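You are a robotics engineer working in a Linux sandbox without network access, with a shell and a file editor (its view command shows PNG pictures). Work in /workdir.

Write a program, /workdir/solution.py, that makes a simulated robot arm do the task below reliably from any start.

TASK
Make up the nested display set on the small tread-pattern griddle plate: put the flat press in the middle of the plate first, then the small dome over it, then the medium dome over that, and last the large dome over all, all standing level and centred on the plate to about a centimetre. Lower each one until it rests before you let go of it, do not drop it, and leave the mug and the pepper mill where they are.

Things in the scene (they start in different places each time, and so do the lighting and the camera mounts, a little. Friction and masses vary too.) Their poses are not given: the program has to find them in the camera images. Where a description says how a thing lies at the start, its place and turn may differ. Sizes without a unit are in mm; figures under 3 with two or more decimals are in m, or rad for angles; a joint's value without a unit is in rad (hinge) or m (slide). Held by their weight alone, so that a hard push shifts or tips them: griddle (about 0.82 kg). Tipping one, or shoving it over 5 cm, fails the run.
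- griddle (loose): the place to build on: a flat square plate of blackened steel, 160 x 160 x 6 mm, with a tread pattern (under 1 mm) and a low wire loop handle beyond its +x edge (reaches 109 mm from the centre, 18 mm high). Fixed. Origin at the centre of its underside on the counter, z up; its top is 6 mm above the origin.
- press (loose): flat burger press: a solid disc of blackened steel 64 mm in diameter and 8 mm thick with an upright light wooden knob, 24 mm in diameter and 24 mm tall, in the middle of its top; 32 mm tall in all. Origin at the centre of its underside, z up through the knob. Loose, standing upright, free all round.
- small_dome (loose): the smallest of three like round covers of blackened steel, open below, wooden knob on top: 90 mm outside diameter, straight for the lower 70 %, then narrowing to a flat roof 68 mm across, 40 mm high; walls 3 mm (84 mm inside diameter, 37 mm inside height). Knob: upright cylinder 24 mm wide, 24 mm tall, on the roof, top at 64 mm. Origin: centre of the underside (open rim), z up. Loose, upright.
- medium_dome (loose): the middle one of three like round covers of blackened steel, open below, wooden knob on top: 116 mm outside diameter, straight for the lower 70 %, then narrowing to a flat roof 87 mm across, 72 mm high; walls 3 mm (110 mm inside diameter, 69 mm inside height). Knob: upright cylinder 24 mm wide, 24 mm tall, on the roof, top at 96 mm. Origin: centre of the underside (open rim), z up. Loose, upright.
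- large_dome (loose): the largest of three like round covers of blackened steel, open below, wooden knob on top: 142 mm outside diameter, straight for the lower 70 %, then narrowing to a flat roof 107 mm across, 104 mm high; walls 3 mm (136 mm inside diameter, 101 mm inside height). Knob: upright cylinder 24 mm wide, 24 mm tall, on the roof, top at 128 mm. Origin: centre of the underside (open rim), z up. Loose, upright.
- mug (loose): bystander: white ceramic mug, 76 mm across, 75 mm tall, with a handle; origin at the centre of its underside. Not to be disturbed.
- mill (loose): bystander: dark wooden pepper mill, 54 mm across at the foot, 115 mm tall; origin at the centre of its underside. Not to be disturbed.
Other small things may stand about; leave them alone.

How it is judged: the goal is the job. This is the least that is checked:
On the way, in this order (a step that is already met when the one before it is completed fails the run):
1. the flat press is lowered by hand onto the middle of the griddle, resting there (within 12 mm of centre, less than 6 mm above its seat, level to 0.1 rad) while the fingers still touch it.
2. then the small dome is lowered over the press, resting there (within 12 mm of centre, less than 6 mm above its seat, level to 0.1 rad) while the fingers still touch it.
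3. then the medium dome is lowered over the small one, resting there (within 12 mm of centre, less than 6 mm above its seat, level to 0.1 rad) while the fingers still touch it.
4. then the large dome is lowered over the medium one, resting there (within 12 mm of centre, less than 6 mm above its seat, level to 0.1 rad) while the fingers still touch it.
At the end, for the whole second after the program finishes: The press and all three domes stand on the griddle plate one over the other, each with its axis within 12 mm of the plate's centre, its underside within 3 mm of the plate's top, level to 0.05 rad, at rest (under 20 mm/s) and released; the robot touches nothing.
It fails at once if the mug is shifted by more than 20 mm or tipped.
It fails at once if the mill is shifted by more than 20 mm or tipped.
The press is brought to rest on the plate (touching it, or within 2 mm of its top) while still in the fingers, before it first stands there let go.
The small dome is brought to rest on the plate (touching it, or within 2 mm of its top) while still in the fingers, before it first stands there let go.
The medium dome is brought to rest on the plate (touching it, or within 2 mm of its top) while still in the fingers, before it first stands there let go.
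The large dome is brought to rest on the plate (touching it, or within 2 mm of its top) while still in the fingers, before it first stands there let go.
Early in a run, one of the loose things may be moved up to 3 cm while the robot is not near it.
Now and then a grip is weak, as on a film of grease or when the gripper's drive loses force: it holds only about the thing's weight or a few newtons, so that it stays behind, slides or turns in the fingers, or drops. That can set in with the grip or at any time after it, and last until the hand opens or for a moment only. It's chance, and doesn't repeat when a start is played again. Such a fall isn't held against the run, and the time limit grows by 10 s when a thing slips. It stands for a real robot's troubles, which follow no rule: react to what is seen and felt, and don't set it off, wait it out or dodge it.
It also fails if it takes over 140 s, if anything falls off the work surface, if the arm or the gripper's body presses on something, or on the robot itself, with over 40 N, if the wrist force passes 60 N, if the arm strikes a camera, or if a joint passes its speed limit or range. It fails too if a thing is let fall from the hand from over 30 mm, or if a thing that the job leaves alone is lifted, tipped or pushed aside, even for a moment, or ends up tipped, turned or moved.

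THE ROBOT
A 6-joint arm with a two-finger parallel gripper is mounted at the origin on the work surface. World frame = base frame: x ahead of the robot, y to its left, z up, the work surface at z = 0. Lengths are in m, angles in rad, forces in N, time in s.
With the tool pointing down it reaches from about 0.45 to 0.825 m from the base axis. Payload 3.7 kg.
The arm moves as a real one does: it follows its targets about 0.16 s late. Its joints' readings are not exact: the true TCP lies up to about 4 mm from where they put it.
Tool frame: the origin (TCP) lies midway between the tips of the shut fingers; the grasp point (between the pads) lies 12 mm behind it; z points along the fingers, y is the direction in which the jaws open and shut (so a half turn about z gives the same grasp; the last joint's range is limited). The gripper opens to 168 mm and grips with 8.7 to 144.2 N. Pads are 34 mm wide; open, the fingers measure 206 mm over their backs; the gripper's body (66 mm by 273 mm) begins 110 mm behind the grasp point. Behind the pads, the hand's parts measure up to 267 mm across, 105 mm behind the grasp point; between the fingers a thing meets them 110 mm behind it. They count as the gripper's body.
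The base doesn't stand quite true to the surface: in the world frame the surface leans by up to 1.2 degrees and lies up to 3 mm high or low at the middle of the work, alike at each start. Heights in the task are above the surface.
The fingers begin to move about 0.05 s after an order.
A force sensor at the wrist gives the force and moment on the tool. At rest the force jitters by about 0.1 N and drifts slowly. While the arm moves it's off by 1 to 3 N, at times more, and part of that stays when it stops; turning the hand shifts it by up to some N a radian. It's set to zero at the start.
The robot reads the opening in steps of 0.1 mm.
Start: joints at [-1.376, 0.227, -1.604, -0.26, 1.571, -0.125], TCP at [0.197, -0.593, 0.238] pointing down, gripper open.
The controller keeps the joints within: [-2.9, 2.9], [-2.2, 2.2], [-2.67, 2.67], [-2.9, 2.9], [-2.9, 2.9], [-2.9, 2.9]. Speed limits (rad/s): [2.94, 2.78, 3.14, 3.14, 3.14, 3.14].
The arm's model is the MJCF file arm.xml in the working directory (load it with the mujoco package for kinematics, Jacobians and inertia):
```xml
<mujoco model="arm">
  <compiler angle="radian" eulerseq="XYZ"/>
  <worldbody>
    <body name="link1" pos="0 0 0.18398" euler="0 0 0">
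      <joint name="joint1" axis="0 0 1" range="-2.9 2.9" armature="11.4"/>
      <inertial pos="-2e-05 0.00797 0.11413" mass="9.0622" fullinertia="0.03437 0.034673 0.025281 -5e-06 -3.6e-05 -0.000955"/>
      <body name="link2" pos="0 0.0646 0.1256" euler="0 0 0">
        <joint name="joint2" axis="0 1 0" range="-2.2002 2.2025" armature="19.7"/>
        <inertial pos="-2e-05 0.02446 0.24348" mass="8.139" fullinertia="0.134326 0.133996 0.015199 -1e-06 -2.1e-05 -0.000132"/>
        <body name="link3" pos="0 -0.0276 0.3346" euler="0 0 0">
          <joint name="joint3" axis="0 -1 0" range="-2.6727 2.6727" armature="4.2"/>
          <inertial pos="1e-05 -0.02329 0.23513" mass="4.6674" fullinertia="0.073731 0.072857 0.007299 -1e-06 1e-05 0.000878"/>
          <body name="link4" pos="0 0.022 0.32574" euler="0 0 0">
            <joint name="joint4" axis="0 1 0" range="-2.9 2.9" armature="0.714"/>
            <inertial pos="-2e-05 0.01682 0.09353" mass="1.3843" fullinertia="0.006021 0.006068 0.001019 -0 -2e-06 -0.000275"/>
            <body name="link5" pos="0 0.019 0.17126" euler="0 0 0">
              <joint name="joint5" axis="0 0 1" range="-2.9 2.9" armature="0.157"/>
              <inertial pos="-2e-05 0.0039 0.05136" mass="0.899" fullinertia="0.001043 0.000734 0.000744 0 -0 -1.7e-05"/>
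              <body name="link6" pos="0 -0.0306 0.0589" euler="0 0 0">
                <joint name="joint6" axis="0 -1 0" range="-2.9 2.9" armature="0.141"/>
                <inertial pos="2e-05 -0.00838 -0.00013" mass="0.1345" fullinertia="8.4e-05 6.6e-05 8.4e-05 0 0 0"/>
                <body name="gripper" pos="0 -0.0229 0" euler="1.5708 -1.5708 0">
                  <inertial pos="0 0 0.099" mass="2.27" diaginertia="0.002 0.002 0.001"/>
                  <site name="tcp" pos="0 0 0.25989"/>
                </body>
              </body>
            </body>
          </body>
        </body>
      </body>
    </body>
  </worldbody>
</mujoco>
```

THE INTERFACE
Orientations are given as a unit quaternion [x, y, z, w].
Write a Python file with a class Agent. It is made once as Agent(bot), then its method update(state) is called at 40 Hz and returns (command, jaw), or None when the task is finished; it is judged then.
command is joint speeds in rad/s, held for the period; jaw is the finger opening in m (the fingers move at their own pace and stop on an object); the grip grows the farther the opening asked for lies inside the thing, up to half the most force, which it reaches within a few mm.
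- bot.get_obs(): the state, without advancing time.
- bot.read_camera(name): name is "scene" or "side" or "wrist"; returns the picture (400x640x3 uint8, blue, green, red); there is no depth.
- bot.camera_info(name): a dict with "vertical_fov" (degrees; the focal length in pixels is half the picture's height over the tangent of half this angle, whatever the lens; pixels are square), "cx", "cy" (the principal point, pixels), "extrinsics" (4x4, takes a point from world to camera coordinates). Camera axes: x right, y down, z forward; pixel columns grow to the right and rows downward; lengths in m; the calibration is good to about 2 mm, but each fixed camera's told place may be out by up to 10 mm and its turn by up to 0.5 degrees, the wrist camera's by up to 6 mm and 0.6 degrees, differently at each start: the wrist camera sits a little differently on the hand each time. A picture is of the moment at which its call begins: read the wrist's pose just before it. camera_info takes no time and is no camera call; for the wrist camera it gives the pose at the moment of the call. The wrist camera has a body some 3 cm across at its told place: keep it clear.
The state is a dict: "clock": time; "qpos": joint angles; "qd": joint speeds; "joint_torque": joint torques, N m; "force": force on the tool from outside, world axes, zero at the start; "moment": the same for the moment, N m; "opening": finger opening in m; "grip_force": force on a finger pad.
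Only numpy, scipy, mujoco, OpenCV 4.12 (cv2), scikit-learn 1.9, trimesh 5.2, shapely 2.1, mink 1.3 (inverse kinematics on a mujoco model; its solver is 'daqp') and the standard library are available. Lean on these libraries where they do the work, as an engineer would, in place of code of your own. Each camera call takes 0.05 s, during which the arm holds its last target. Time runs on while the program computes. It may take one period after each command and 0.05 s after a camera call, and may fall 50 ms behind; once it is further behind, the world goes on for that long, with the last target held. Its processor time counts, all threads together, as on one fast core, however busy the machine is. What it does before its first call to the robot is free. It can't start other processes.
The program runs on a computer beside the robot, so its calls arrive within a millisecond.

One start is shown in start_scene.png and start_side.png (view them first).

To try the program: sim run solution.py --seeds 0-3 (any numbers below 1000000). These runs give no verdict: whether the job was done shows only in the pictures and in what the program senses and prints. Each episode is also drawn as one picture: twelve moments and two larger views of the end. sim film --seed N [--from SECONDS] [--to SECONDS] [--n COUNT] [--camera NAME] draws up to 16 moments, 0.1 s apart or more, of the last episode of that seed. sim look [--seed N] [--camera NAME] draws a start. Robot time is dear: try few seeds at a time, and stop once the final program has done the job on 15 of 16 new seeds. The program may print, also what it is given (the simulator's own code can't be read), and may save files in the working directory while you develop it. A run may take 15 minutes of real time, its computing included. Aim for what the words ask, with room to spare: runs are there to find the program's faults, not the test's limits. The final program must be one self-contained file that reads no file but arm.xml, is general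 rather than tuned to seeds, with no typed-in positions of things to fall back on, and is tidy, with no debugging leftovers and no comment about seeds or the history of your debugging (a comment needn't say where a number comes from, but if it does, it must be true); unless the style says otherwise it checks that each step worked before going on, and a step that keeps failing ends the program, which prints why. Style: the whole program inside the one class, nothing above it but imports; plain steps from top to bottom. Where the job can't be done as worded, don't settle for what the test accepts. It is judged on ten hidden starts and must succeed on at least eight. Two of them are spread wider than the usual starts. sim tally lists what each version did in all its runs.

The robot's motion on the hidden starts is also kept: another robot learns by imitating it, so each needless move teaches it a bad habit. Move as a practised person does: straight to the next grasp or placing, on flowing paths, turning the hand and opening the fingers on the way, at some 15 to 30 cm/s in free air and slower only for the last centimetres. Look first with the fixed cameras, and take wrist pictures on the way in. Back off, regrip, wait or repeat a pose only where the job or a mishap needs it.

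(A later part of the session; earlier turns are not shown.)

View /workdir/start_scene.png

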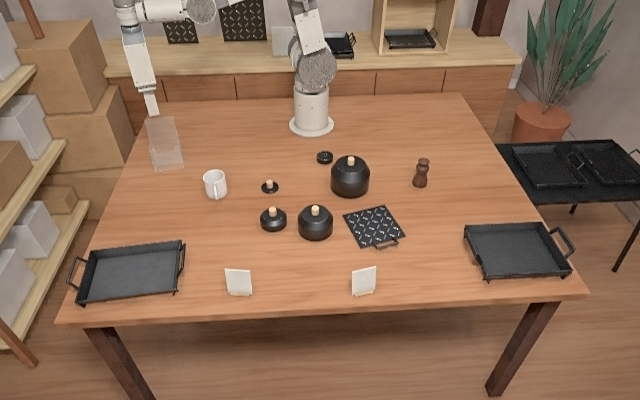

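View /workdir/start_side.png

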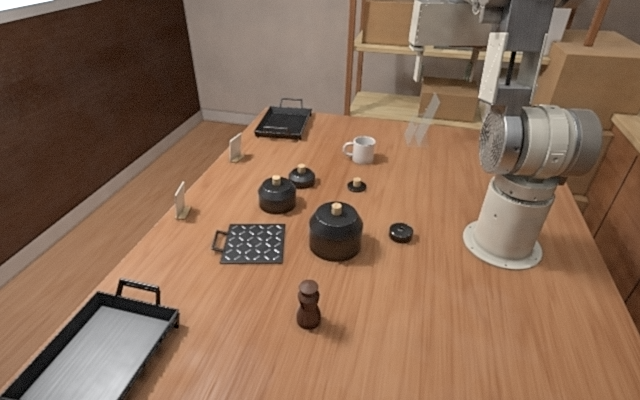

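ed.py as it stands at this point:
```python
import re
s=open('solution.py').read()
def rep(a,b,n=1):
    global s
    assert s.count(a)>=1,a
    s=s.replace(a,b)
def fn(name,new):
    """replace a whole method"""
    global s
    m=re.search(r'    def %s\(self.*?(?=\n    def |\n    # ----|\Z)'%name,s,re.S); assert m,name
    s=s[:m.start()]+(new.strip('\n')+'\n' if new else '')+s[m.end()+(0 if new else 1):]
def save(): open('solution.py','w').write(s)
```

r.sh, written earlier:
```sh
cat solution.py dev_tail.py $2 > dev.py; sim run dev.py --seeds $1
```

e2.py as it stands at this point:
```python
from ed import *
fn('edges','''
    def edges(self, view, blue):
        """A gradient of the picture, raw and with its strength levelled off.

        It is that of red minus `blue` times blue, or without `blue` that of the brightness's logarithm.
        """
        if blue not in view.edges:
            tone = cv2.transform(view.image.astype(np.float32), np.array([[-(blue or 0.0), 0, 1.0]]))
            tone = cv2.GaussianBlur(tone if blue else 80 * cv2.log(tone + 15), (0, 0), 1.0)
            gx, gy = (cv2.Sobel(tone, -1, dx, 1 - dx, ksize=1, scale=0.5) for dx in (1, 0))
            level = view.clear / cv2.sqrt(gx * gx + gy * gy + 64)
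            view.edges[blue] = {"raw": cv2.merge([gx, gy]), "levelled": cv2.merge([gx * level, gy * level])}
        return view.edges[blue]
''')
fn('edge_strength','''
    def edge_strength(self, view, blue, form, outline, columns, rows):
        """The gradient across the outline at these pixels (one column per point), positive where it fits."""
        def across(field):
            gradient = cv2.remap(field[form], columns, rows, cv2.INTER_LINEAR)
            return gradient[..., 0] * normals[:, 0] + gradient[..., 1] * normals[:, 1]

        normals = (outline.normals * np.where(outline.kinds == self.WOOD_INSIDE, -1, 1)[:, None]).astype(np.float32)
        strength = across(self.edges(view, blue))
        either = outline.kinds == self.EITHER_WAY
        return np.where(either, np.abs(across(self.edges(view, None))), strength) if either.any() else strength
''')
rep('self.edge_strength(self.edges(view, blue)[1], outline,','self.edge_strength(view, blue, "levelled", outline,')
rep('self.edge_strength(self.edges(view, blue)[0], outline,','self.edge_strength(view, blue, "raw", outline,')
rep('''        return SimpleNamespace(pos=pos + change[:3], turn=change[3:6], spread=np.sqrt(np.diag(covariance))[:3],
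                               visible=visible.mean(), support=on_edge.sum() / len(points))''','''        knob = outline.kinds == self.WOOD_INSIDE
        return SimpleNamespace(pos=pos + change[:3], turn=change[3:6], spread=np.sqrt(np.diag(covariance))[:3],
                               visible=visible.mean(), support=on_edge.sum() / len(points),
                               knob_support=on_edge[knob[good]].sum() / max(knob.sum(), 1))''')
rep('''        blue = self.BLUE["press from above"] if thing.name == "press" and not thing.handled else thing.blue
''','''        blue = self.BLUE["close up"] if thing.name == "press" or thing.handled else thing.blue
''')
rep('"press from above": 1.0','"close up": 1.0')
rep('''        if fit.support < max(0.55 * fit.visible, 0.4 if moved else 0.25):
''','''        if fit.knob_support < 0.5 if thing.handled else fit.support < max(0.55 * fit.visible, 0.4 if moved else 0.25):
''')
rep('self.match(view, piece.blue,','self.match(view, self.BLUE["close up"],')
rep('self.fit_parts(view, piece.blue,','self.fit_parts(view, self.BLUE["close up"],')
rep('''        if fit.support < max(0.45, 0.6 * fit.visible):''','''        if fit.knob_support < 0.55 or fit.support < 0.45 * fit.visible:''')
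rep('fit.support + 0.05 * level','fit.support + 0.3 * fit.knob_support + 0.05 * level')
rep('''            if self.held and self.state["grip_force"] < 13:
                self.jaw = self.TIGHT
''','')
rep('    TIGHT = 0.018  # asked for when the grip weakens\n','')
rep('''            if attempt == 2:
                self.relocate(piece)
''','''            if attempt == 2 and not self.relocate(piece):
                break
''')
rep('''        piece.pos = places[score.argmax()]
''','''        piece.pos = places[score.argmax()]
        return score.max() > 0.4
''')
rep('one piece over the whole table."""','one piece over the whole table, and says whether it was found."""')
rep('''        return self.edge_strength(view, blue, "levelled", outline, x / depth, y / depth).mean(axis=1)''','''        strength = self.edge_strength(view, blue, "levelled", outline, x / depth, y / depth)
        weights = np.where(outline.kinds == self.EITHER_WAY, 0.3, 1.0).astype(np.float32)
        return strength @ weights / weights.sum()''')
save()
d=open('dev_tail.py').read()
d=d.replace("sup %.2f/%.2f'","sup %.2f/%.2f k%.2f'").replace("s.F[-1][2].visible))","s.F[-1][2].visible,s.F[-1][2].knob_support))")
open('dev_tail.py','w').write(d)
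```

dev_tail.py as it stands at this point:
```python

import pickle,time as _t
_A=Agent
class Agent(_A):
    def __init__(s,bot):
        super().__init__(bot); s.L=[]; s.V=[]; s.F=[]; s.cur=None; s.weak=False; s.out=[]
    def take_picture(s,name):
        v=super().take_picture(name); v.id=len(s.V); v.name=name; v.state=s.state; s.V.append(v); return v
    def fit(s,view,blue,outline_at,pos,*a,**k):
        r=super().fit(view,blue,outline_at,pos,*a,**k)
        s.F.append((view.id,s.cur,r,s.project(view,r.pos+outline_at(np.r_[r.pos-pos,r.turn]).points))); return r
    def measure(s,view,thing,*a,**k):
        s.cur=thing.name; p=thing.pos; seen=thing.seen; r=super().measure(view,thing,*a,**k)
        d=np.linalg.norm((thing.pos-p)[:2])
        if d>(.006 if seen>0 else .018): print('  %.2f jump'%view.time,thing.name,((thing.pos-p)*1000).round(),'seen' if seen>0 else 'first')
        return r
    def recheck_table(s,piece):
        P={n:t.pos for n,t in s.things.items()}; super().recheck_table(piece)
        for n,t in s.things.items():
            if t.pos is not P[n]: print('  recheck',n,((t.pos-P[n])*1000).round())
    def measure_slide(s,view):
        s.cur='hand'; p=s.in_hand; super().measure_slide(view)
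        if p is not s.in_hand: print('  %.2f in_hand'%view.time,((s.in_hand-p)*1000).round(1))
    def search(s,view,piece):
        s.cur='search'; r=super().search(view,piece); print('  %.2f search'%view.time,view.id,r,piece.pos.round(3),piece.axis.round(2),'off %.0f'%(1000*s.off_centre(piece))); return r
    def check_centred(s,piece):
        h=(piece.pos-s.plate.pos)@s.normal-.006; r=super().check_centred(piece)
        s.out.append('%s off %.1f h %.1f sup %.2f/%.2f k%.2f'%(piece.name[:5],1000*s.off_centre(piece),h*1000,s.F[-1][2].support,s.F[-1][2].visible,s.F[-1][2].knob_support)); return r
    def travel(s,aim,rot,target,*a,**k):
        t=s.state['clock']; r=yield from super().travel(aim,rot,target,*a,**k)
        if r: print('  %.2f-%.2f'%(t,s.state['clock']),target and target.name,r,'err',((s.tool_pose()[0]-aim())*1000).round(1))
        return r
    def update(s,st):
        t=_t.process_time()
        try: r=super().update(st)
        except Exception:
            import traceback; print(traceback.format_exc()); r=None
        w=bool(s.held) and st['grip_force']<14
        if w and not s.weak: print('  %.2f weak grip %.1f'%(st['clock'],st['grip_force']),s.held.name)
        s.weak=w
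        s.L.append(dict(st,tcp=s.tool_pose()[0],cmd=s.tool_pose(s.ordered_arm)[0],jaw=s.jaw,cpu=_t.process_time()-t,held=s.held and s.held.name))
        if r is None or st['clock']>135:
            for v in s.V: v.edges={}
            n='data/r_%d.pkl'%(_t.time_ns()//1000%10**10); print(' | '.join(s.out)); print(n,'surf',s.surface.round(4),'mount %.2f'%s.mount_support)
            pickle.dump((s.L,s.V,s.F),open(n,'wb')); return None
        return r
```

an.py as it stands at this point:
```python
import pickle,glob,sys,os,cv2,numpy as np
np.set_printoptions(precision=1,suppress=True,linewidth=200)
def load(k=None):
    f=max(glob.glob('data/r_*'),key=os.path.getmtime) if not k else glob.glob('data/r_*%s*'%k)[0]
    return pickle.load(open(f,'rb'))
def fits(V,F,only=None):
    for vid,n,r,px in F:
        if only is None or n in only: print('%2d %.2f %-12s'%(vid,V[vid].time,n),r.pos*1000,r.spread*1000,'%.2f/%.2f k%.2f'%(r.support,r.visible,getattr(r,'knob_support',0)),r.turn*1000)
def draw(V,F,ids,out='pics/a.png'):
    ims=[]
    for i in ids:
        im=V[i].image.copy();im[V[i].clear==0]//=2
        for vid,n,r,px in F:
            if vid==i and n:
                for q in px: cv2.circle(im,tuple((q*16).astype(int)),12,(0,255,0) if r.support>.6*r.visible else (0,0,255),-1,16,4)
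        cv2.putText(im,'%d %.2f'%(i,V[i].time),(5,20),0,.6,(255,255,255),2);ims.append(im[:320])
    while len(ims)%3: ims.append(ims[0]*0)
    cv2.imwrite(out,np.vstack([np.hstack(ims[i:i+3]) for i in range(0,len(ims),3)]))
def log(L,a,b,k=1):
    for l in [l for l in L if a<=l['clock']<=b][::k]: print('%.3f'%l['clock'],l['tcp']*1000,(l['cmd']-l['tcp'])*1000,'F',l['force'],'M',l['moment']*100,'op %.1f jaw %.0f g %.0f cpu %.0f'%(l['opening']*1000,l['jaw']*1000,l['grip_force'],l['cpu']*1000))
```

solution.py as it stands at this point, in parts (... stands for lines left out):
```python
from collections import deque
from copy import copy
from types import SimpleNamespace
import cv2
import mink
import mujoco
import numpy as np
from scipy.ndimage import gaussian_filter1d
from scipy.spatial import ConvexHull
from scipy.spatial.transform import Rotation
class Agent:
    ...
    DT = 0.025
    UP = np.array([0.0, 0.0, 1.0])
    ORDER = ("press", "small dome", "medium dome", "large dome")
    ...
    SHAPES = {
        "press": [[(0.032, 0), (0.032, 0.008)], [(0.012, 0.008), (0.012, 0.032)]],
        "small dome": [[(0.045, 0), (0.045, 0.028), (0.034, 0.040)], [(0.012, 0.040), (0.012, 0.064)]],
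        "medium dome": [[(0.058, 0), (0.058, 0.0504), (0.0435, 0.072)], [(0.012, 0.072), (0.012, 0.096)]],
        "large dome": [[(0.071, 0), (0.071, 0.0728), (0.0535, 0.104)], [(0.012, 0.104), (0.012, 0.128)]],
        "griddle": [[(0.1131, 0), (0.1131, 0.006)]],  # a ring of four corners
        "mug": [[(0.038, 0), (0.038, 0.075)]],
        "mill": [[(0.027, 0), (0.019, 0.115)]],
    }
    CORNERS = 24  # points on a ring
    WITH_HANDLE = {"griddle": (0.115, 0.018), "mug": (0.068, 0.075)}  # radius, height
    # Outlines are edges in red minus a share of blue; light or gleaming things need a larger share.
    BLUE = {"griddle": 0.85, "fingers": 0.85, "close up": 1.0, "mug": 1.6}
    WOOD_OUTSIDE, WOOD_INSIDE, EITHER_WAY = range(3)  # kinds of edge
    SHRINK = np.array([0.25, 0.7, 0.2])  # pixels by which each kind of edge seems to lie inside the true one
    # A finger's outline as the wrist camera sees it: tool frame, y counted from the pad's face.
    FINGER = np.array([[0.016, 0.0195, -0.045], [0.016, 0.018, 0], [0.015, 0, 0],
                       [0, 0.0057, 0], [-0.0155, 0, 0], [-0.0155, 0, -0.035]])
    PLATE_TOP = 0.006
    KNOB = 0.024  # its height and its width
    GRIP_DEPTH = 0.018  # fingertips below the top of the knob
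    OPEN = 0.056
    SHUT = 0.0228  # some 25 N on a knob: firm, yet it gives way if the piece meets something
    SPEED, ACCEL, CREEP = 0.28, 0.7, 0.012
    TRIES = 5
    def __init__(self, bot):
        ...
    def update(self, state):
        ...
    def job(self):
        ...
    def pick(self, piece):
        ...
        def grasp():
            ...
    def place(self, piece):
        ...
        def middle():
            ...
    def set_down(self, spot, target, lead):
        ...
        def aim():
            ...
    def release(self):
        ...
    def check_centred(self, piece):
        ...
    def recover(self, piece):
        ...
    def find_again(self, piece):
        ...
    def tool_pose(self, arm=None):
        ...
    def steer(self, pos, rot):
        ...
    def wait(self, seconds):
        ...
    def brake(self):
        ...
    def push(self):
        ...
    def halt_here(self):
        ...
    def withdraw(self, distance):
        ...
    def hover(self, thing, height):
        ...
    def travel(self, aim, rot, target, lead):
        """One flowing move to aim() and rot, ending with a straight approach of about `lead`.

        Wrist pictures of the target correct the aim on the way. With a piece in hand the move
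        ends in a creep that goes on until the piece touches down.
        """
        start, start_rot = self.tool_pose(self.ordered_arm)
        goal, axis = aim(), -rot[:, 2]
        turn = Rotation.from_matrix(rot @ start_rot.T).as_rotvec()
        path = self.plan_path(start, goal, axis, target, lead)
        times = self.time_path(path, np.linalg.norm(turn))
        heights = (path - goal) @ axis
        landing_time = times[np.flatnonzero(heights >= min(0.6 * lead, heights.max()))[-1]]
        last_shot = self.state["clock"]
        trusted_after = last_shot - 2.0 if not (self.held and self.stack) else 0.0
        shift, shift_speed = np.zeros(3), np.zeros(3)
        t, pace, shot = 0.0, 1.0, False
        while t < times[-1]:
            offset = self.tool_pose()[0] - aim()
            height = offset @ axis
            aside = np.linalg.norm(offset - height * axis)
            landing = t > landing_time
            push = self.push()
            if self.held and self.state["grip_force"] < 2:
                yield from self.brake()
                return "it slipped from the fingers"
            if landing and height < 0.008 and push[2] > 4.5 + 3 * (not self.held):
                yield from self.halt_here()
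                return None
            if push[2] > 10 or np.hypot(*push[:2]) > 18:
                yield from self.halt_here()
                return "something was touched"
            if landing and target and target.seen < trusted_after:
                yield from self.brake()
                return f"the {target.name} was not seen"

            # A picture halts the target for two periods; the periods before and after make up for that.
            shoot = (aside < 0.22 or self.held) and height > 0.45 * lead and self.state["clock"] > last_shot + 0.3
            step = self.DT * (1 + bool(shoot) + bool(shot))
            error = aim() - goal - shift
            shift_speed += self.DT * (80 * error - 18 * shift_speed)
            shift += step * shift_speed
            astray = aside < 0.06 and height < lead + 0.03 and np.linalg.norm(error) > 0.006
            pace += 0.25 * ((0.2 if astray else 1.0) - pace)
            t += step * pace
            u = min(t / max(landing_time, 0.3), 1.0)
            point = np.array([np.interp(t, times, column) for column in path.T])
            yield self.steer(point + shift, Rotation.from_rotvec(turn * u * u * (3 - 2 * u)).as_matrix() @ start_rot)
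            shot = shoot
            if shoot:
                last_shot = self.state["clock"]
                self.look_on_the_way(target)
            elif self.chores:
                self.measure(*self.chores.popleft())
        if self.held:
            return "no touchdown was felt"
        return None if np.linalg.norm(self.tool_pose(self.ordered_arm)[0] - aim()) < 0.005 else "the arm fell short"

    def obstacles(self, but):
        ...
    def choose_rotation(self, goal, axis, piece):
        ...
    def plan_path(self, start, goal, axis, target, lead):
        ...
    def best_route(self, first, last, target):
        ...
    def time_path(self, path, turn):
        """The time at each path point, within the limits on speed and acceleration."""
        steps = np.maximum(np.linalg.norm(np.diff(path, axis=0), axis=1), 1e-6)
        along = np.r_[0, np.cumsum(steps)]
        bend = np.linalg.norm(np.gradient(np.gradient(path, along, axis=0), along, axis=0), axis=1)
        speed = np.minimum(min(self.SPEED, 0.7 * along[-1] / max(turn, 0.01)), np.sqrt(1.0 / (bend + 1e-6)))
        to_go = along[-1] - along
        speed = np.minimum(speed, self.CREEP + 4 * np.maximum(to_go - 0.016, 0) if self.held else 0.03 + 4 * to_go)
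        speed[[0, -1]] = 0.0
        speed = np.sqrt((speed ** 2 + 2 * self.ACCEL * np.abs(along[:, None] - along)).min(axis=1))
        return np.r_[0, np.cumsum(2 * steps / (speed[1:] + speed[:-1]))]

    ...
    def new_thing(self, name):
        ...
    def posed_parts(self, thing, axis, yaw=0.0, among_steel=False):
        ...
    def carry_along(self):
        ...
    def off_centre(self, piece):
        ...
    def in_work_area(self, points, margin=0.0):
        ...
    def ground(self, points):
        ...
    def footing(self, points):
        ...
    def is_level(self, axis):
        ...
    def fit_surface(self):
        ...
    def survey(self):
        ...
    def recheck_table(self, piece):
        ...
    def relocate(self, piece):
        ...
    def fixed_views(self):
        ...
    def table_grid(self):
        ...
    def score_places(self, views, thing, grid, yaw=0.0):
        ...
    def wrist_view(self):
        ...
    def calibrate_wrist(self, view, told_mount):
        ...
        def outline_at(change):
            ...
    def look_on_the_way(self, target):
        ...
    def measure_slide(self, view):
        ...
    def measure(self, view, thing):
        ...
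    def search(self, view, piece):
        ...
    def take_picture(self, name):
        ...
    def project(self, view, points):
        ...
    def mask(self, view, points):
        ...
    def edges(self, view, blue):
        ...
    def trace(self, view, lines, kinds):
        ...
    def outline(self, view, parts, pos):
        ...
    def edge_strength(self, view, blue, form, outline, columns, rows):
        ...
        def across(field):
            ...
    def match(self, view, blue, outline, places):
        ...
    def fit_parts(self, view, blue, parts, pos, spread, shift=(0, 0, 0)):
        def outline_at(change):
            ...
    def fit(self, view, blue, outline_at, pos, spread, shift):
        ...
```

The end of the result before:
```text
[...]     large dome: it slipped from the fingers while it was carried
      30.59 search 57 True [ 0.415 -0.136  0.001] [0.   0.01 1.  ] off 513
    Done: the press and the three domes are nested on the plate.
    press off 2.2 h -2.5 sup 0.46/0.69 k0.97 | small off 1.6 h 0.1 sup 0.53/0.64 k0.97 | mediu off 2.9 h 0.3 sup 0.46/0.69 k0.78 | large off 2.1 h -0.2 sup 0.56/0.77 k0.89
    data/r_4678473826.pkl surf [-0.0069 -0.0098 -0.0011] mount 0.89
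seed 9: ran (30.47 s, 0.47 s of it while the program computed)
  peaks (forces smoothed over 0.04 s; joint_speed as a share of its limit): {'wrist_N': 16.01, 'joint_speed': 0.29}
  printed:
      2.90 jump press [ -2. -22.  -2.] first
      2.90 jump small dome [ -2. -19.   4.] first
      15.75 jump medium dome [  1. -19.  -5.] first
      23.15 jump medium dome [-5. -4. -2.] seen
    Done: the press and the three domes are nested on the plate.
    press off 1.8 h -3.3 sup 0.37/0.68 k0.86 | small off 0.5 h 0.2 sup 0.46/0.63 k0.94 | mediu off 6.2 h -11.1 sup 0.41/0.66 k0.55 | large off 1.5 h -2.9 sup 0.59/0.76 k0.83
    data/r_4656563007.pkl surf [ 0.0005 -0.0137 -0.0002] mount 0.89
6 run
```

```bash
cd /workdir; python - <<'E'
d=open('dev_tail.py').read()
d=d.replace("for v in s.V: v.edges={}","for v in s.V: v.edges={}; v.image=cv2.imencode('.jpg',v.image,[1,97,cv2.IMWRITE_JPEG_SAMPLING_FACTOR,cv2.IMWRITE_JPEG_SAMPLING_FACTOR_444])[1]; v.clear=np.packbits(v.clear)")
open('dev_tail.py','w').write(d)
a=open('an.py').read()
a=a.replace("    return pickle.load(open(f,'rb'))","""    L,V,F=pickle.load(open(f,'rb'))
    for v in V:
        if v.image.ndim<3: v.image=cv2.imdecode(v.image,1);v.clear=np.unpackbits(v.clear).reshape(400,640)
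    return L,V,F""")
open('an.py','w').write(a)
E
rm data/r_4678473826.pkl; python -c "
from an import *
L,V,F=load('4656563007');fits(V,[f for f in F if 15<V[f[0]].time<24],['hand','medium dome','griddle']);log(L,21.9,23.3,2)
ids=[v.id for v in V if 17.3<v.time<24 and v.name=='wrist'];draw(V,F,ids[-12:])"
```

View /workdir/pics/a.png

```text
25 15.75 medium dome  [471.2 435.8  -4.8] [0.7 0.7 1.3] 0.64/0.90 k0.38 [ 0.4  0.3 -0. ]
26 16.10 medium dome  [471.3 436.9  -5.4] [0.6 0.5 1.3] 0.55/0.81 k0.67 [-1.1 -0.5  0. ]
27 16.45 medium dome  [471.9 437.1  -6.1] [0.5 0.2 1.1] 0.65/0.81 k0.69 [-1.1  0.2  0. ]
30 17.95 hand         [-1.6  0.6 79.5] [0.4 0.2 0.8] 0.32/0.63 k0.22 [-0.  -0.5  0. ]
31 18.30 hand         [-1.4  0.5 79. ] [0.3 0.2 0.8] 0.37/0.63 k0.19 [-0.3 -0.4 -0. ]
32 18.65 hand         [-1.3  0.6 78.9] [0.3 0.2 0.8] 0.43/0.63 k0.22 [-0.5 -0.6 -0. ]
33 19.00 hand         [-1.3  0.5 78.9] [0.3 0.2 0.8] 0.49/0.63 k0.36 [-0.5 -0.6 -0. ]
34 19.35 hand         [-1.2 -0.  79.9] [0.3 0.2 0.8] 0.47/0.63 k0.28 [ 0.4 -0.4 -0. ]
34 19.35 griddle      [ 535.8 -335.9    6.5] [0.4 0.9 1. ] 0.71/0.93 k0.00 [-1.5 -2.2 -6.8]
35 19.70 hand         [-1.2 -0.1 80. ] [0.3 0.2 0.8] 0.51/0.63 k0.42 [ 0.5 -0.1  0. ]
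35 19.70 griddle      [ 535.4 -336.1    7.1] [0.5 0.8 1.2] 0.96/1.00 k0.00 [-0.9  0.1  4.5]
36 20.05 hand         [-1.1  0.2 79.9] [0.3 0.2 0.9] 0.49/0.63 k0.39 [ 0.4 -1.   0. ]
36 20.05 griddle      [ 535.  -335.7    8.4] [0.5 0.6 1.4] 0.96/1.00 k0.00 [-1.  -1.8  0.1]
37 20.40 hand         [-1.   0.1 80.1] [0.3 0.2 0.8] 0.47/0.63 k0.22 [ 0.3 -0.8  0. ]
37 20.40 griddle      [ 534.1 -336.4    9.1] [0.4 0.4 1.5] 0.78/0.81 k0.00 [-0.5 -0.2  3.7]
38 20.75 hand         [-0.9 -0.  79.5] [0.3 0.2 0.8] 0.49/0.63 k0.39 [ 0.3 -0.5 -0. ]
38 20.75 griddle      [ 532.5 -336.7    8. ] [0.4 0.3 1.7] 0.51/0.54 k0.00 [ 0.  -0.2  5.1]
39 21.10 hand         [-0.7  0.1 79.7] [0.3 0.2 0.9] 0.44/0.63 k0.22 [0.2 0.  0. ]
39 21.10 griddle      [ 532.1 -334.6    5.8] [0.3 0.3 1.3] 0.60/0.64 k0.00 [ 0.2 -0.  -6. ]
40 23.15 medium dome  [ 528.5 -339.6   10.3] [0.3 0.3 0.8] 0.41/0.66 k0.55 [ 2.1  1.7 -0. ]
41 23.88 griddle      [ 532.2 -333.4    6.3] [0.3 0.2 1.2] 0.75/0.82 k0.00 [ 0.2 -0.3  1.4]
21.900 [ 533.9 -335.2   92.2] [-0.7  0.4 -3.2] F [ 0.2  1.  -1.6] M [2.6 0.8 0.6] op 23.3 jaw 23 g 23 cpu 0
21.950 [ 533.8 -335.2   91.5] [-0.7  0.4 -3.1] F [-0.   0.9 -2. ] M [ 2.2  0.2 -0.1] op 23.3 jaw 23 g 23 cpu 0
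22.000 [ 533.8 -335.2   90.8] [-0.7  0.4 -3. ] F [-0.2  0.9 -1.4] M [ 1.7 -0.   0.1] op 23.3 jaw 23 g 23 cpu 0
22.050 [ 533.8 -335.2   90.1] [-0.6  0.3 -2.9] F [-0.2  0.8 -1.4] M [2.8 0.4 0.5] op 23.3 jaw 23 g 23 cpu 0
22.100 [ 533.7 -335.2   89.4] [-0.6  0.3 -2.8] F [ 0.2  0.8 -1.5] M [-0.3  0.2  0.1] op 23.3 jaw 23 g 23 cpu 0
22.150 [ 533.8 -335.3   88.9] [-0.7  0.4 -2.9] F [-0.6  1.2  2.6] M [ 9.6 18.8  0.5] op 23.3 jaw 23 g 23 cpu 0
22.200 [ 534.  -335.5   88.5] [-0.8  0.6 -3.2] F [-0.5  1.2  2.9] M [ 6.  13.2 -0. ] op 23.3 jaw 23 g 24 cpu 0
22.250 [ 534.1 -335.6   88.1] [-0.9  0.7 -3.3] F [-0.3  1.3  2.7] M [4.6 0.2 0.8] op 23.3 jaw 23 g 24 cpu 1
22.300 [ 534.1 -335.6   87.5] [-0.9  0.7 -3.3] F [0.2 1.4 2.5] M [  9.  -14.5   0.5] op 23.3 jaw 23 g 24 cpu 1
22.350 [ 534.  -335.6   86.8] [-0.9  0.7 -3.3] F [0.8 1.3 2.7] M [ 14.4 -24.    0.3] op 23.3 jaw 23 g 25 cpu 0
22.400 [ 533.9 -335.5   86.1] [-0.8  0.6 -3.1] F [0.7 1.4 3. ] M [ 13.6 -23.1   0.4] op 23.3 jaw 23 g 25 cpu 0
22.450 [ 533.8 -335.4   85.3] [-0.7  0.5 -3. ] F [1.2 1.4 3. ] M [ 14.  -23.1   0.3] op 23.4 jaw 23 g 26 cpu 0
22.500 [ 533.8 -335.4   84.6] [-0.6  0.5 -2.8] F [1.  1.9 2.7] M [ 14.2 -21.9  -0.4] op 23.4 jaw 23 g 26 cpu 0
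22.550 [ 533.7 -335.3   83.9] [-0.6  0.4 -2.8] F [1.3 1.6 2.9] M [ 14.7 -21.3   0. ] op 23.4 jaw 23 g 27 cpu 0
22.600 [ 533.7 -335.3   83.3] [-0.6  0.4 -2.7] F [1.3 1.7 2.7] M [ 15.  -21.4   0. ] op 23.4 jaw 23 g 27 cpu 0
22.650 [ 533.7 -335.3   82.6] [-0.5  0.3 -2.7] F [0.9 1.4 2.7] M [ 16.2 -21.2   0.6] op 23.4 jaw 23 g 27 cpu 0
22.700 [ 533.6 -335.3   82. ] [-0.5  0.3 -2.6] F [0.8 1.4 2.5] M [ 15.9 -21.5  -0.6] op 23.4 jaw 23 g 27 cpu 1
22.750 [ 533.6 -335.3   81.4] [-0.5  0.3 -2.6] F [1.  1.2 3. ] M [ 16.1 -22.    0.2] op 23.4 jaw 23 g 27 cpu 1
22.800 [ 533.6 -335.3   80.7] [-0.5  0.3 -2.5] F [0.5 1.3 2.7] M [ 15.6 -20.3   0.2] op 23.4 jaw 23 g 27 cpu 1
22.850 [ 533.6 -335.3   80.2] [-0.  0.  0.] F [-2.8  4.2 13.3] M [ 70.8 101.9  -2.5] op 23.4 jaw 23 g 34 cpu 1
22.900 [ 534.  -335.7   80.2] [-0.4  0.4 -0. ] F [-2.   3.5 14.7] M [52.3 95.4 -2. ] op 23.4 jaw 23 g 35 cpu 0
22.950 [ 534.  -335.8   80.2] [-0.4  0.5  0. ] F [-2.4  4.2 15.7] M [ 64.6 107.1  -2.7] op 23.4 jaw 23 g 35 cpu 0
23.000 [ 534.  -335.8   80.2] [-0.4  0.5 -0. ] F [-0.6  2.3 11.6] M [17.5 49.5 -0.7] op 23.4 jaw 56 g 34 cpu 0
23.050 [ 534.1 -335.8   80.3] [-0.5  0.5 -0.1] F [2.2 2.3 8.9] M [ 35.2 -37.7  -1.3] op 24.5 jaw 56 g 7 cpu 0
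23.100 [ 534.1 -335.7   80.3] [-0.5  0.4 -0.1] F [1.9 2.6 9.1] M [ 38.6 -31.5   0.3] op 29.8 jaw 56 g 7 cpu 0
23.150 [ 534.1 -335.7   80.3] [-0.5  0.4  0.6] F [1.6 2.5 9.1] M [ 34.2 -28.1   0.6] op 36.7 jaw 56 g 7 cpu 31
23.250 [ 534.2 -335.7   80.3] [-0.5  0.4  1.9] F [1.5 2.2 9.5] M [ 26.  -19.3  -0.3] op 51.2 jaw 56 g 6 cpu 0
23.300 [ 534.1 -335.7   80.3] [-0.5  0.4  5.4] F [2.1 1.7 7.7] M [ 16.9 -32.5   1.1] op 54.3 jaw 56 g 6 cpu 0
```

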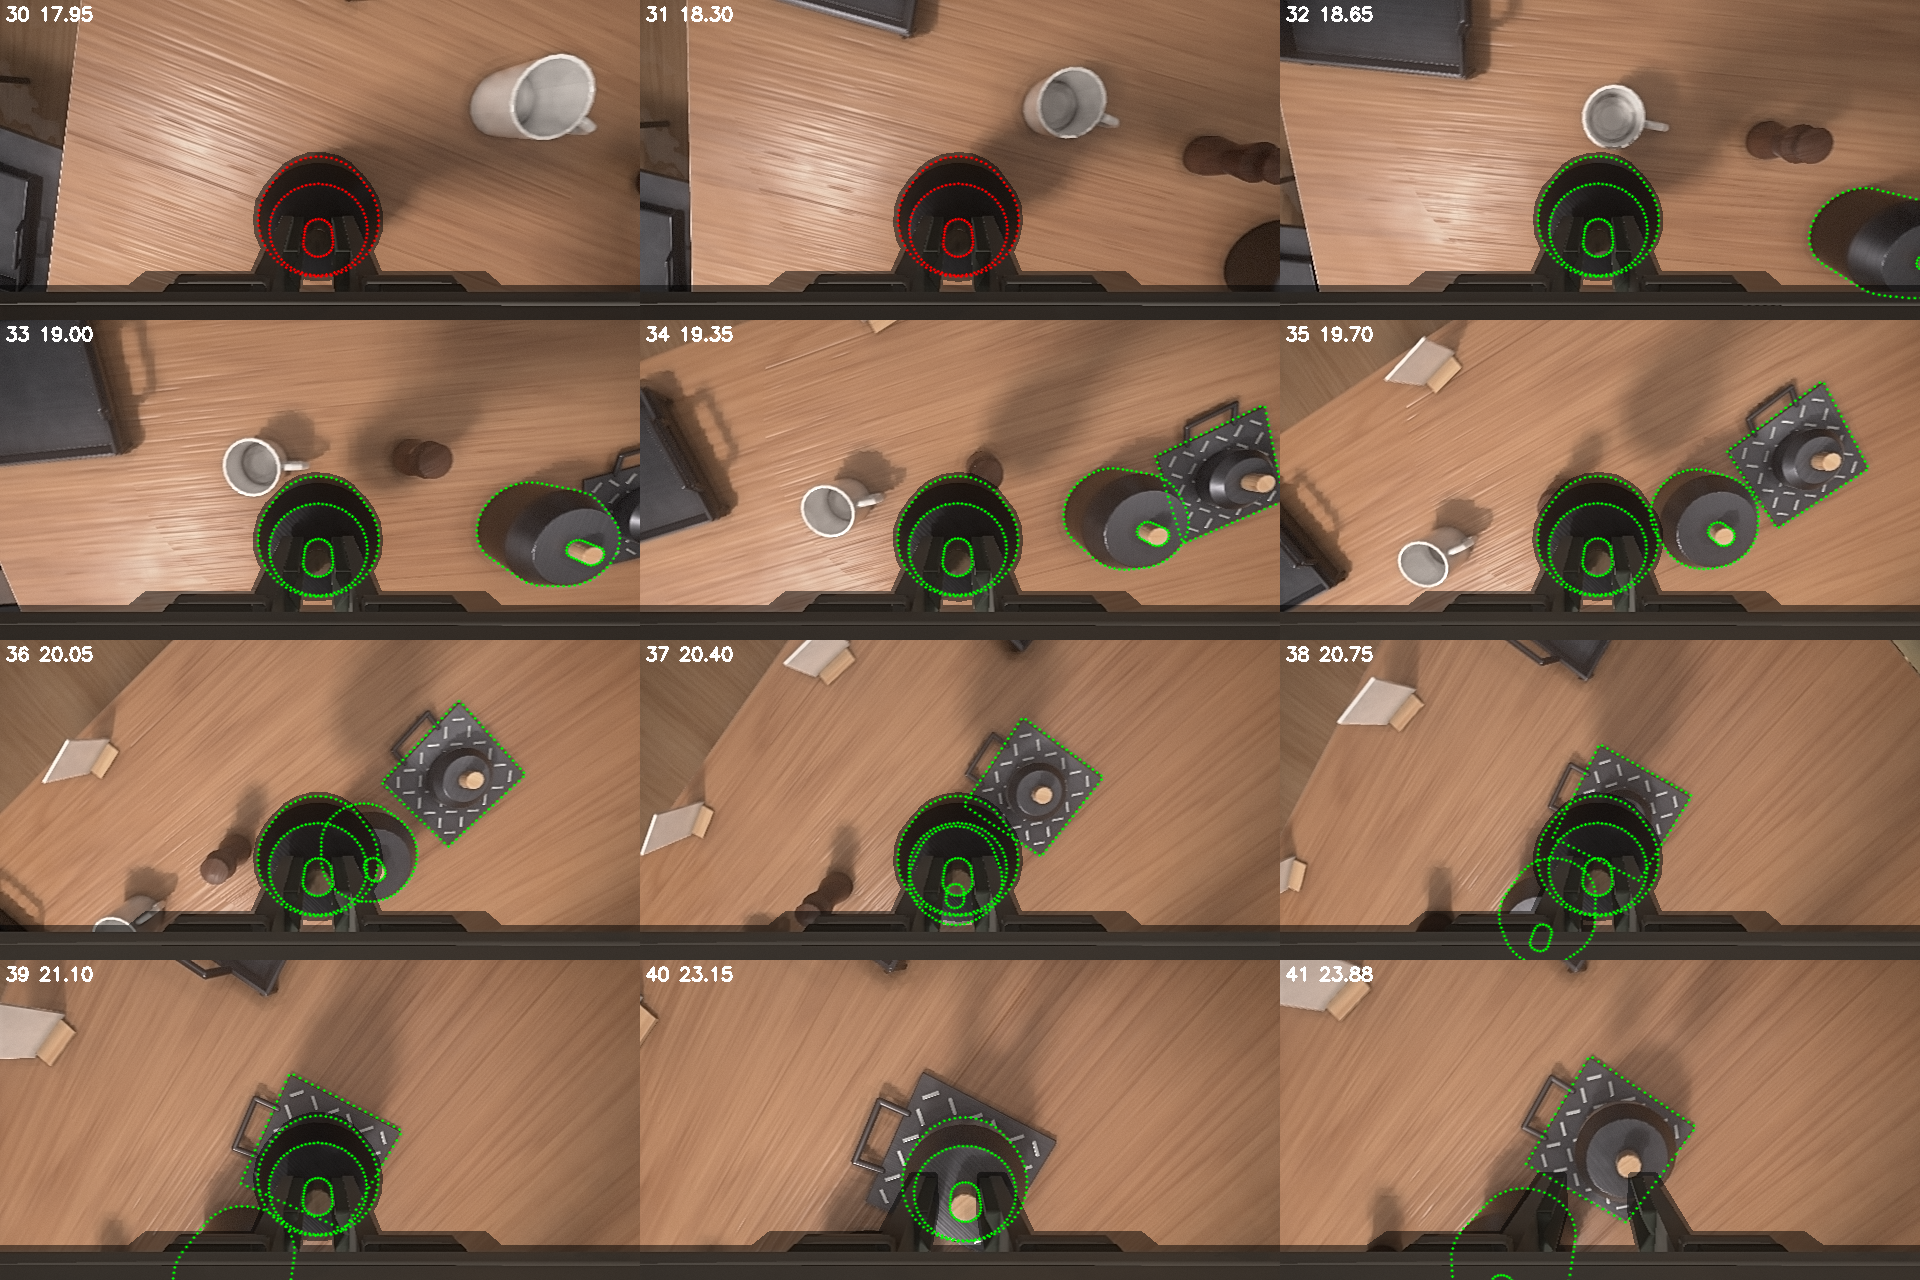

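```bash
cd /workdir; cat > nz.py <<'E'
from an import *
P=[];W={};X=[];Fr=[]
for f in glob.glob('data/r_*'):
    L=pickle.load(open(f,'rb'))[0]
    if 'held' not in L[0]: continue
    Fz=np.array([l['force'] for l in L]);push=np.array([Fz[i]-np.median(Fz[max(0,i-13):max(1,i-2)],0) for i in range(len(L))])
    for i in range(1,len(L)):
        if L[i-1]['held'] and not L[i]['held'] and L[i-1]['grip_force']>15:
            z=L[i]['tcp'][2];js=[j for j in range(i-70,i) if .0008<L[j]['tcp'][2]-z<.012]
            P.append(max(push[js,2]));
            c=max(js);W.setdefault(L[i-1]['held'],[]).append(np.r_[Fz[min(i+14,len(L)-1),2]-np.median(Fz[c-5:c,2]),Fz[i-1,2]-np.median(Fz[c-5:c,2])])
    sp=np.r_[0,np.linalg.norm(np.diff([l['tcp'] for l in L],axis=0),axis=1)]>.001
    Fr.append([push[sp,2].max(),np.hypot(*push[sp,:2].T).max()])
print(np.sort(P));print({k:(np.median(v,0),np.min(v,0)) for k,v in W.items()});print(np.array(Fr).T)
E
python nz.py
```

```text
[0.5 0.5 0.6 0.6 0.6 0.6 0.6 0.6 0.7 0.7 0.7 0.7 0.8 0.8 0.8 0.8 0.8 0.8 0.8 0.8 0.9 0.9 0.9 0.9 0.9 0.9 0.9 0.9 1.  1.  1.  1.1 1.1 1.1 1.2 1.2 1.3 1.4 1.5 1.5 1.5 1.6 1.6 2.  4.5]
{'press': (array([1.3, 7.8]), array([0.2, 2.1])), 'small dome': (array([0.5, 8.7]), array([-0.9,  4.6])), 'medium dome': (array([1.3, 9. ]), array([-3.1,  4.3])), 'large dome': (array([2. , 8.8]), array([1.3, 4.8]))}
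[[ 5.3  6.2  4.5  6.4  4.   4.7  6.4 53.5  4.9  5.   5.6  4.9  6.2]
 [ 5.9  6.   4.4  4.8  4.5  5.8  5.7 23.3  4.4  5.3  4.7  4.9  6.3]]
```

```bash
cd /workdir; cat > e3.py <<'E'
from ed import *
rep('''            push = self.push()
''','''            pushed, push = push, self.push()
''')
rep('''        t, pace, shot = 0.0, 1.0, False
''','''        t, pace, shot, push = 0.0, 1.0, False, np.zeros(3)
''')
rep('''            if landing and height < 0.008 and push[2] > 4.5 + 3 * (not self.held):
''','''            felt = push[2] > 4.5 or min(push[2], pushed[2]) > 2.8 if self.held else push[2] > 7
            if felt and landing and height < 0.008:
''')
rep('self.CREEP + 4 * np.maximum(to_go - 0.016, 0)','self.CREEP + 4.5 * np.maximum(to_go - 0.0145, 0)')
rep('SHRINK = np.array([0.25, 0.7, 0.2])','SHRINK = np.array([0.2, 0.7, 0.2])')
save()
E
python e3.py; cat > t2.py <<'E'
_B=Agent
class Agent(_B):
    def __init__(s,bot):
        super().__init__(bot); r=np.random.default_rng(_t.time_ns()); s.dropping=False
        s.plan={n:r.uniform(*RANGE) for n in r.choice(s.ORDER,2,replace=False)}
    def update(s,st):
        r=super().update(st)
        if r is None: return r
        if s.held and s.held.name in s.plan and np.linalg.norm((s.tool_pose()[0]-s.plate.pos)[:2])<s.plan[s.held.name]:
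            print('  %.2f INJECT'%st['clock'],s.held.name,'at %.0f'%(1000*s.plan.pop(s.held.name)),'h %.0f'%(1000*(s.tool_pose()[0][2]-s.in_hand[2]))); s.dropping=True
        if not s.held: s.dropping=False
        return (r[0],.026) if s.dropping else r
RANGE=(.01,.17)
E
bash r.sh 10-13 t2.py | grep -v drawn
```

```text
seed 10: ran (61.43 s, 1.82 s of it while the program computed)
  peaks (forces smoothed over 0.04 s; joint_speed as a share of its limit): {'wrist_N': 14.76, 'joint_speed': 0.25}
  printed:
      recheck large dome [-10.  30.   0.]
      4.78 weak grip 12.4 press
      4.43-4.91 griddle it slipped from the fingers err [  73.3 -569.1   23.6]
    press: it slipped from the fingers while it was carried
      5.23 search 8 True [ 0.602 -0.078 -0.001] [0.   0.01 1.  ] off 577
      13.58 jump large dome [ -4. -19.   1.] seen
      15.83 weak grip 11.5 small dome
      16.06 in_hand [ 0.   0.  13.6]
      17.06 INJECT small dome at 167 h 123
      14.46-17.26 griddle it slipped from the fingers err [  26.7 -108.6  102.9]
    small dome: it slipped from the fingers while it was carried
      17.58 search 33 True [ 0.55   0.381 -0.002] [ 0.02 -0.07  1.  ] off 100
      28.14 INJECT medium dome at 42 h 107
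      28.22 weak grip 0.0 medium dome
      25.22-28.29 griddle it slipped from the fingers err [  8.6 -10.1  92.9]
    medium dome: it slipped from the fingers while it was carried
      28.62 search 55 True [0.523 0.499 0.001] [0.01 0.01 1.  ] off 20
      37.65 jump small dome [-6.  9. -2.] seen
    Done: the press and the three domes are nested on the plate.
    press off 1.6 h 1.0 sup 0.48/0.67 k1.00 | small off 2.0 h -2.0 sup 0.49/0.64 k1.00 | small off 11.3 h -3.4 sup 0.86/0.98 k0.79 | small off 1.8 h -2.4 sup 0.51/0.64 k1.00 | mediu off 1.5 h -3.2 sup 0.52/0.69 k1.00 | large off 1.2 h -4.7 sup 0.69/0.77 k1.00
    data/r_4839628273.pkl surf [-0.0039 -0.0063 -0.0012] mount 0.99
seed 11: ran (38.46 s, 2.91 s of it while the program computed)
  peaks (forces smoothed over 0.04 s; joint_speed as a share of its limit): {'wrist_N': 13.01, 'joint_speed': 0.33}
  printed:
      7.31-8.68 small dome the small dome was not seen err [11.7  1.5 43.1]
    small dome: the small dome was not seen on the way to the knob
      9.56 search 17 True [ 0.427  0.062 -0.003] [-0.    0.02  1.  ] off 192
      11.53 weak grip 13.9 small dome
      11.25-11.72 griddle it slipped from the fingers err [-175.2  -60.1   27.9]
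    small dome: it slipped from the fingers while it was carried
      12.05 search 22 True [ 0.424  0.061 -0.003] [-0.    0.02  1.  ] off 196
      19.93 INJECT medium dome at 72 h 101
      20.01 weak grip 0.0 medium dome
      18.83-20.08 griddle it slipped from the fingers err [-2.9 32.  94.6]
    medium dome: it slipped from the fingers while it was carried
      20.41 search 39 True [0.617 0.123 0.006] [-0.01  0.02  1.  ] off 2
      28.79 INJECT large dome at 28 h 131
      28.87 weak grip 0.0 large dome
      26.57-28.99 griddle it slipped from the fingers err [ -1.   -1.  113.8]
    large dome: it slipped from the fingers while it was carried
      29.32 search 55 True [0.606 0.135 0.003] [-0.    0.01  1.  ] off 14
      31.48 weak grip 12.4 large dome
      31.52 in_hand [ 0.   0.  17.8]
      31.12-31.65 None it slipped from the fingers err [ 45.6 501.1  30.1]
      31.98 search 61 True [0.604 0.134 0.003] [-0.    0.01  1.  ] off 15
    Done: the press and the three domes are nested on the plate.
    press off 1.5 h -1.5 sup 0.39/0.68 k1.00 | small off 1.8 h -1.3 sup 0.56/0.63 k1.00 | mediu off 1.3 h -1.9 sup 0.57/0.69 k0.92 | large off 1.6 h -2.8 sup 0.60/0.77 k0.92
    data/r_4845400408.pkl surf [ 0.0024 -0.0136 -0.0031] mount 1.00
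seed 12: ran (43.67 s, 2.67 s of it while the program computed)
  peaks (forces smoothed over 0.04 s; joint_speed as a share of its limit): {'wrist_N': 13.99, 'joint_speed': 0.39}
  printed:
      6.96 INJECT press at 148 h 46
      7.03 weak grip 0.0 press
      5.58-7.11 griddle it slipped from the fingers err [-25.9  96.8  40.6]
    press: it slipped from the fingers while it was carried
      7.43 search 11 True [0.537 0.02  0.013] [0.14 0.08 0.99] off 94
    press: no firm grip on the knob
      10.40 search 16 True [0.537 0.017 0.006] [0.04 0.16 0.99] off 92
      12.15 weak grip 12.8 press
      11.82-12.28 griddle it slipped from the fingers err [-18.6  86.   23.6]
    press: it slipped from the fingers while it was carried
      12.60 search 21 True [0.535 0.019 0.012] [0.13 0.12 0.98] off 92
    press: no firm grip on the knob
      15.55 search 26 True [0.536 0.017 0.006] [0.02 0.16 0.99] off 91
      17.37 in_hand [0.  0.  5.2]
      23.97 INJECT small dome at 31 h 89
      24.04 weak grip 0.0 small dome
      21.89-24.12 griddle it slipped from the fingers err [ 2.5  5.3 56.2]
    small dome: it slipped from the fingers while it was carried
      24.44 search 45 True [ 0.549 -0.085  0.018] [0.14 0.   0.99] off 13
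      27.88 search 51 True [ 0.553 -0.086  0.007] [-0.    0.01  1.  ] off 11
    Done: the press and the three domes are nested on the plate.
    press off 1.1 h -2.6 sup 0.49/0.69 k1.00 | small off 0.3 h -0.3 sup 0.48/0.63 k0.92 | mediu off 2.2 h -0.7 sup 0.52/0.70 k0.97 | large off 2.3 h -2.2 sup 0.69/0.77 k1.00
    data/r_4816638106.pkl surf [ 0.0013 -0.0128 -0.0013] mount 0.91
seed 13: ran (34.88 s, 1.98 s of it while the program computed)
  peaks (forces smoothed over 0.04 s; joint_speed as a share of its limit): {'wrist_N': 11.47, 'joint_speed': 0.33}
  printed:
      6.83 INJECT press at 122 h 50
      6.95 weak grip 0.0 press
      5.33-7.03 griddle it slipped from the fingers err [-28.9  56.6  42.8]
    press: it slipped from the fingers while it was carried
      7.35 search 13 False [ 0.617 -0.161  0.009] [-0.    0.01  1.  ] off 63
      8.78 search 14 True [ 0.611 -0.148  0.009] [-0.    0.01  1.  ] off 78
      recheck large dome [ 15. -20.   0.]
      14.89 weak grip 9.3 small dome
      14.69-15.14 griddle it slipped from the fingers err [-194.4  114.7   18. ]
    small dome: it slipped from the fingers while it was carried
      15.47 search 29 True [ 0.444 -0.1    0.001] [-0.    0.02  1.  ] off 232
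      29.09 INJECT large dome at 65 h 138
      29.19 weak grip 0.0 large dome
      27.72-29.27 griddle it slipped from the fingers err [-17.4 -11.9 124.3]
    large dome: it slipped from the fingers while it was carried
      29.59 search 57 True [ 0.654 -0.223  0.01 ] [-0.    0.01  1.  ] off 9
    Done: the press and the three domes are nested on the plate.
    press off 1.7 h -1.2 sup 0.48/0.68 k1.00 | small off 1.3 h -1.3 sup 0.48/0.63 k1.00 | mediu off 1.9 h -3.0 sup 0.58/0.69 k1.00 | large off 1.4 h -2.4 sup 0.66/0.77 k1.00
    data/r_4809617199.pkl surf [ 0.0003 -0.0142 -0.0004] mount 0.90
4 run
```

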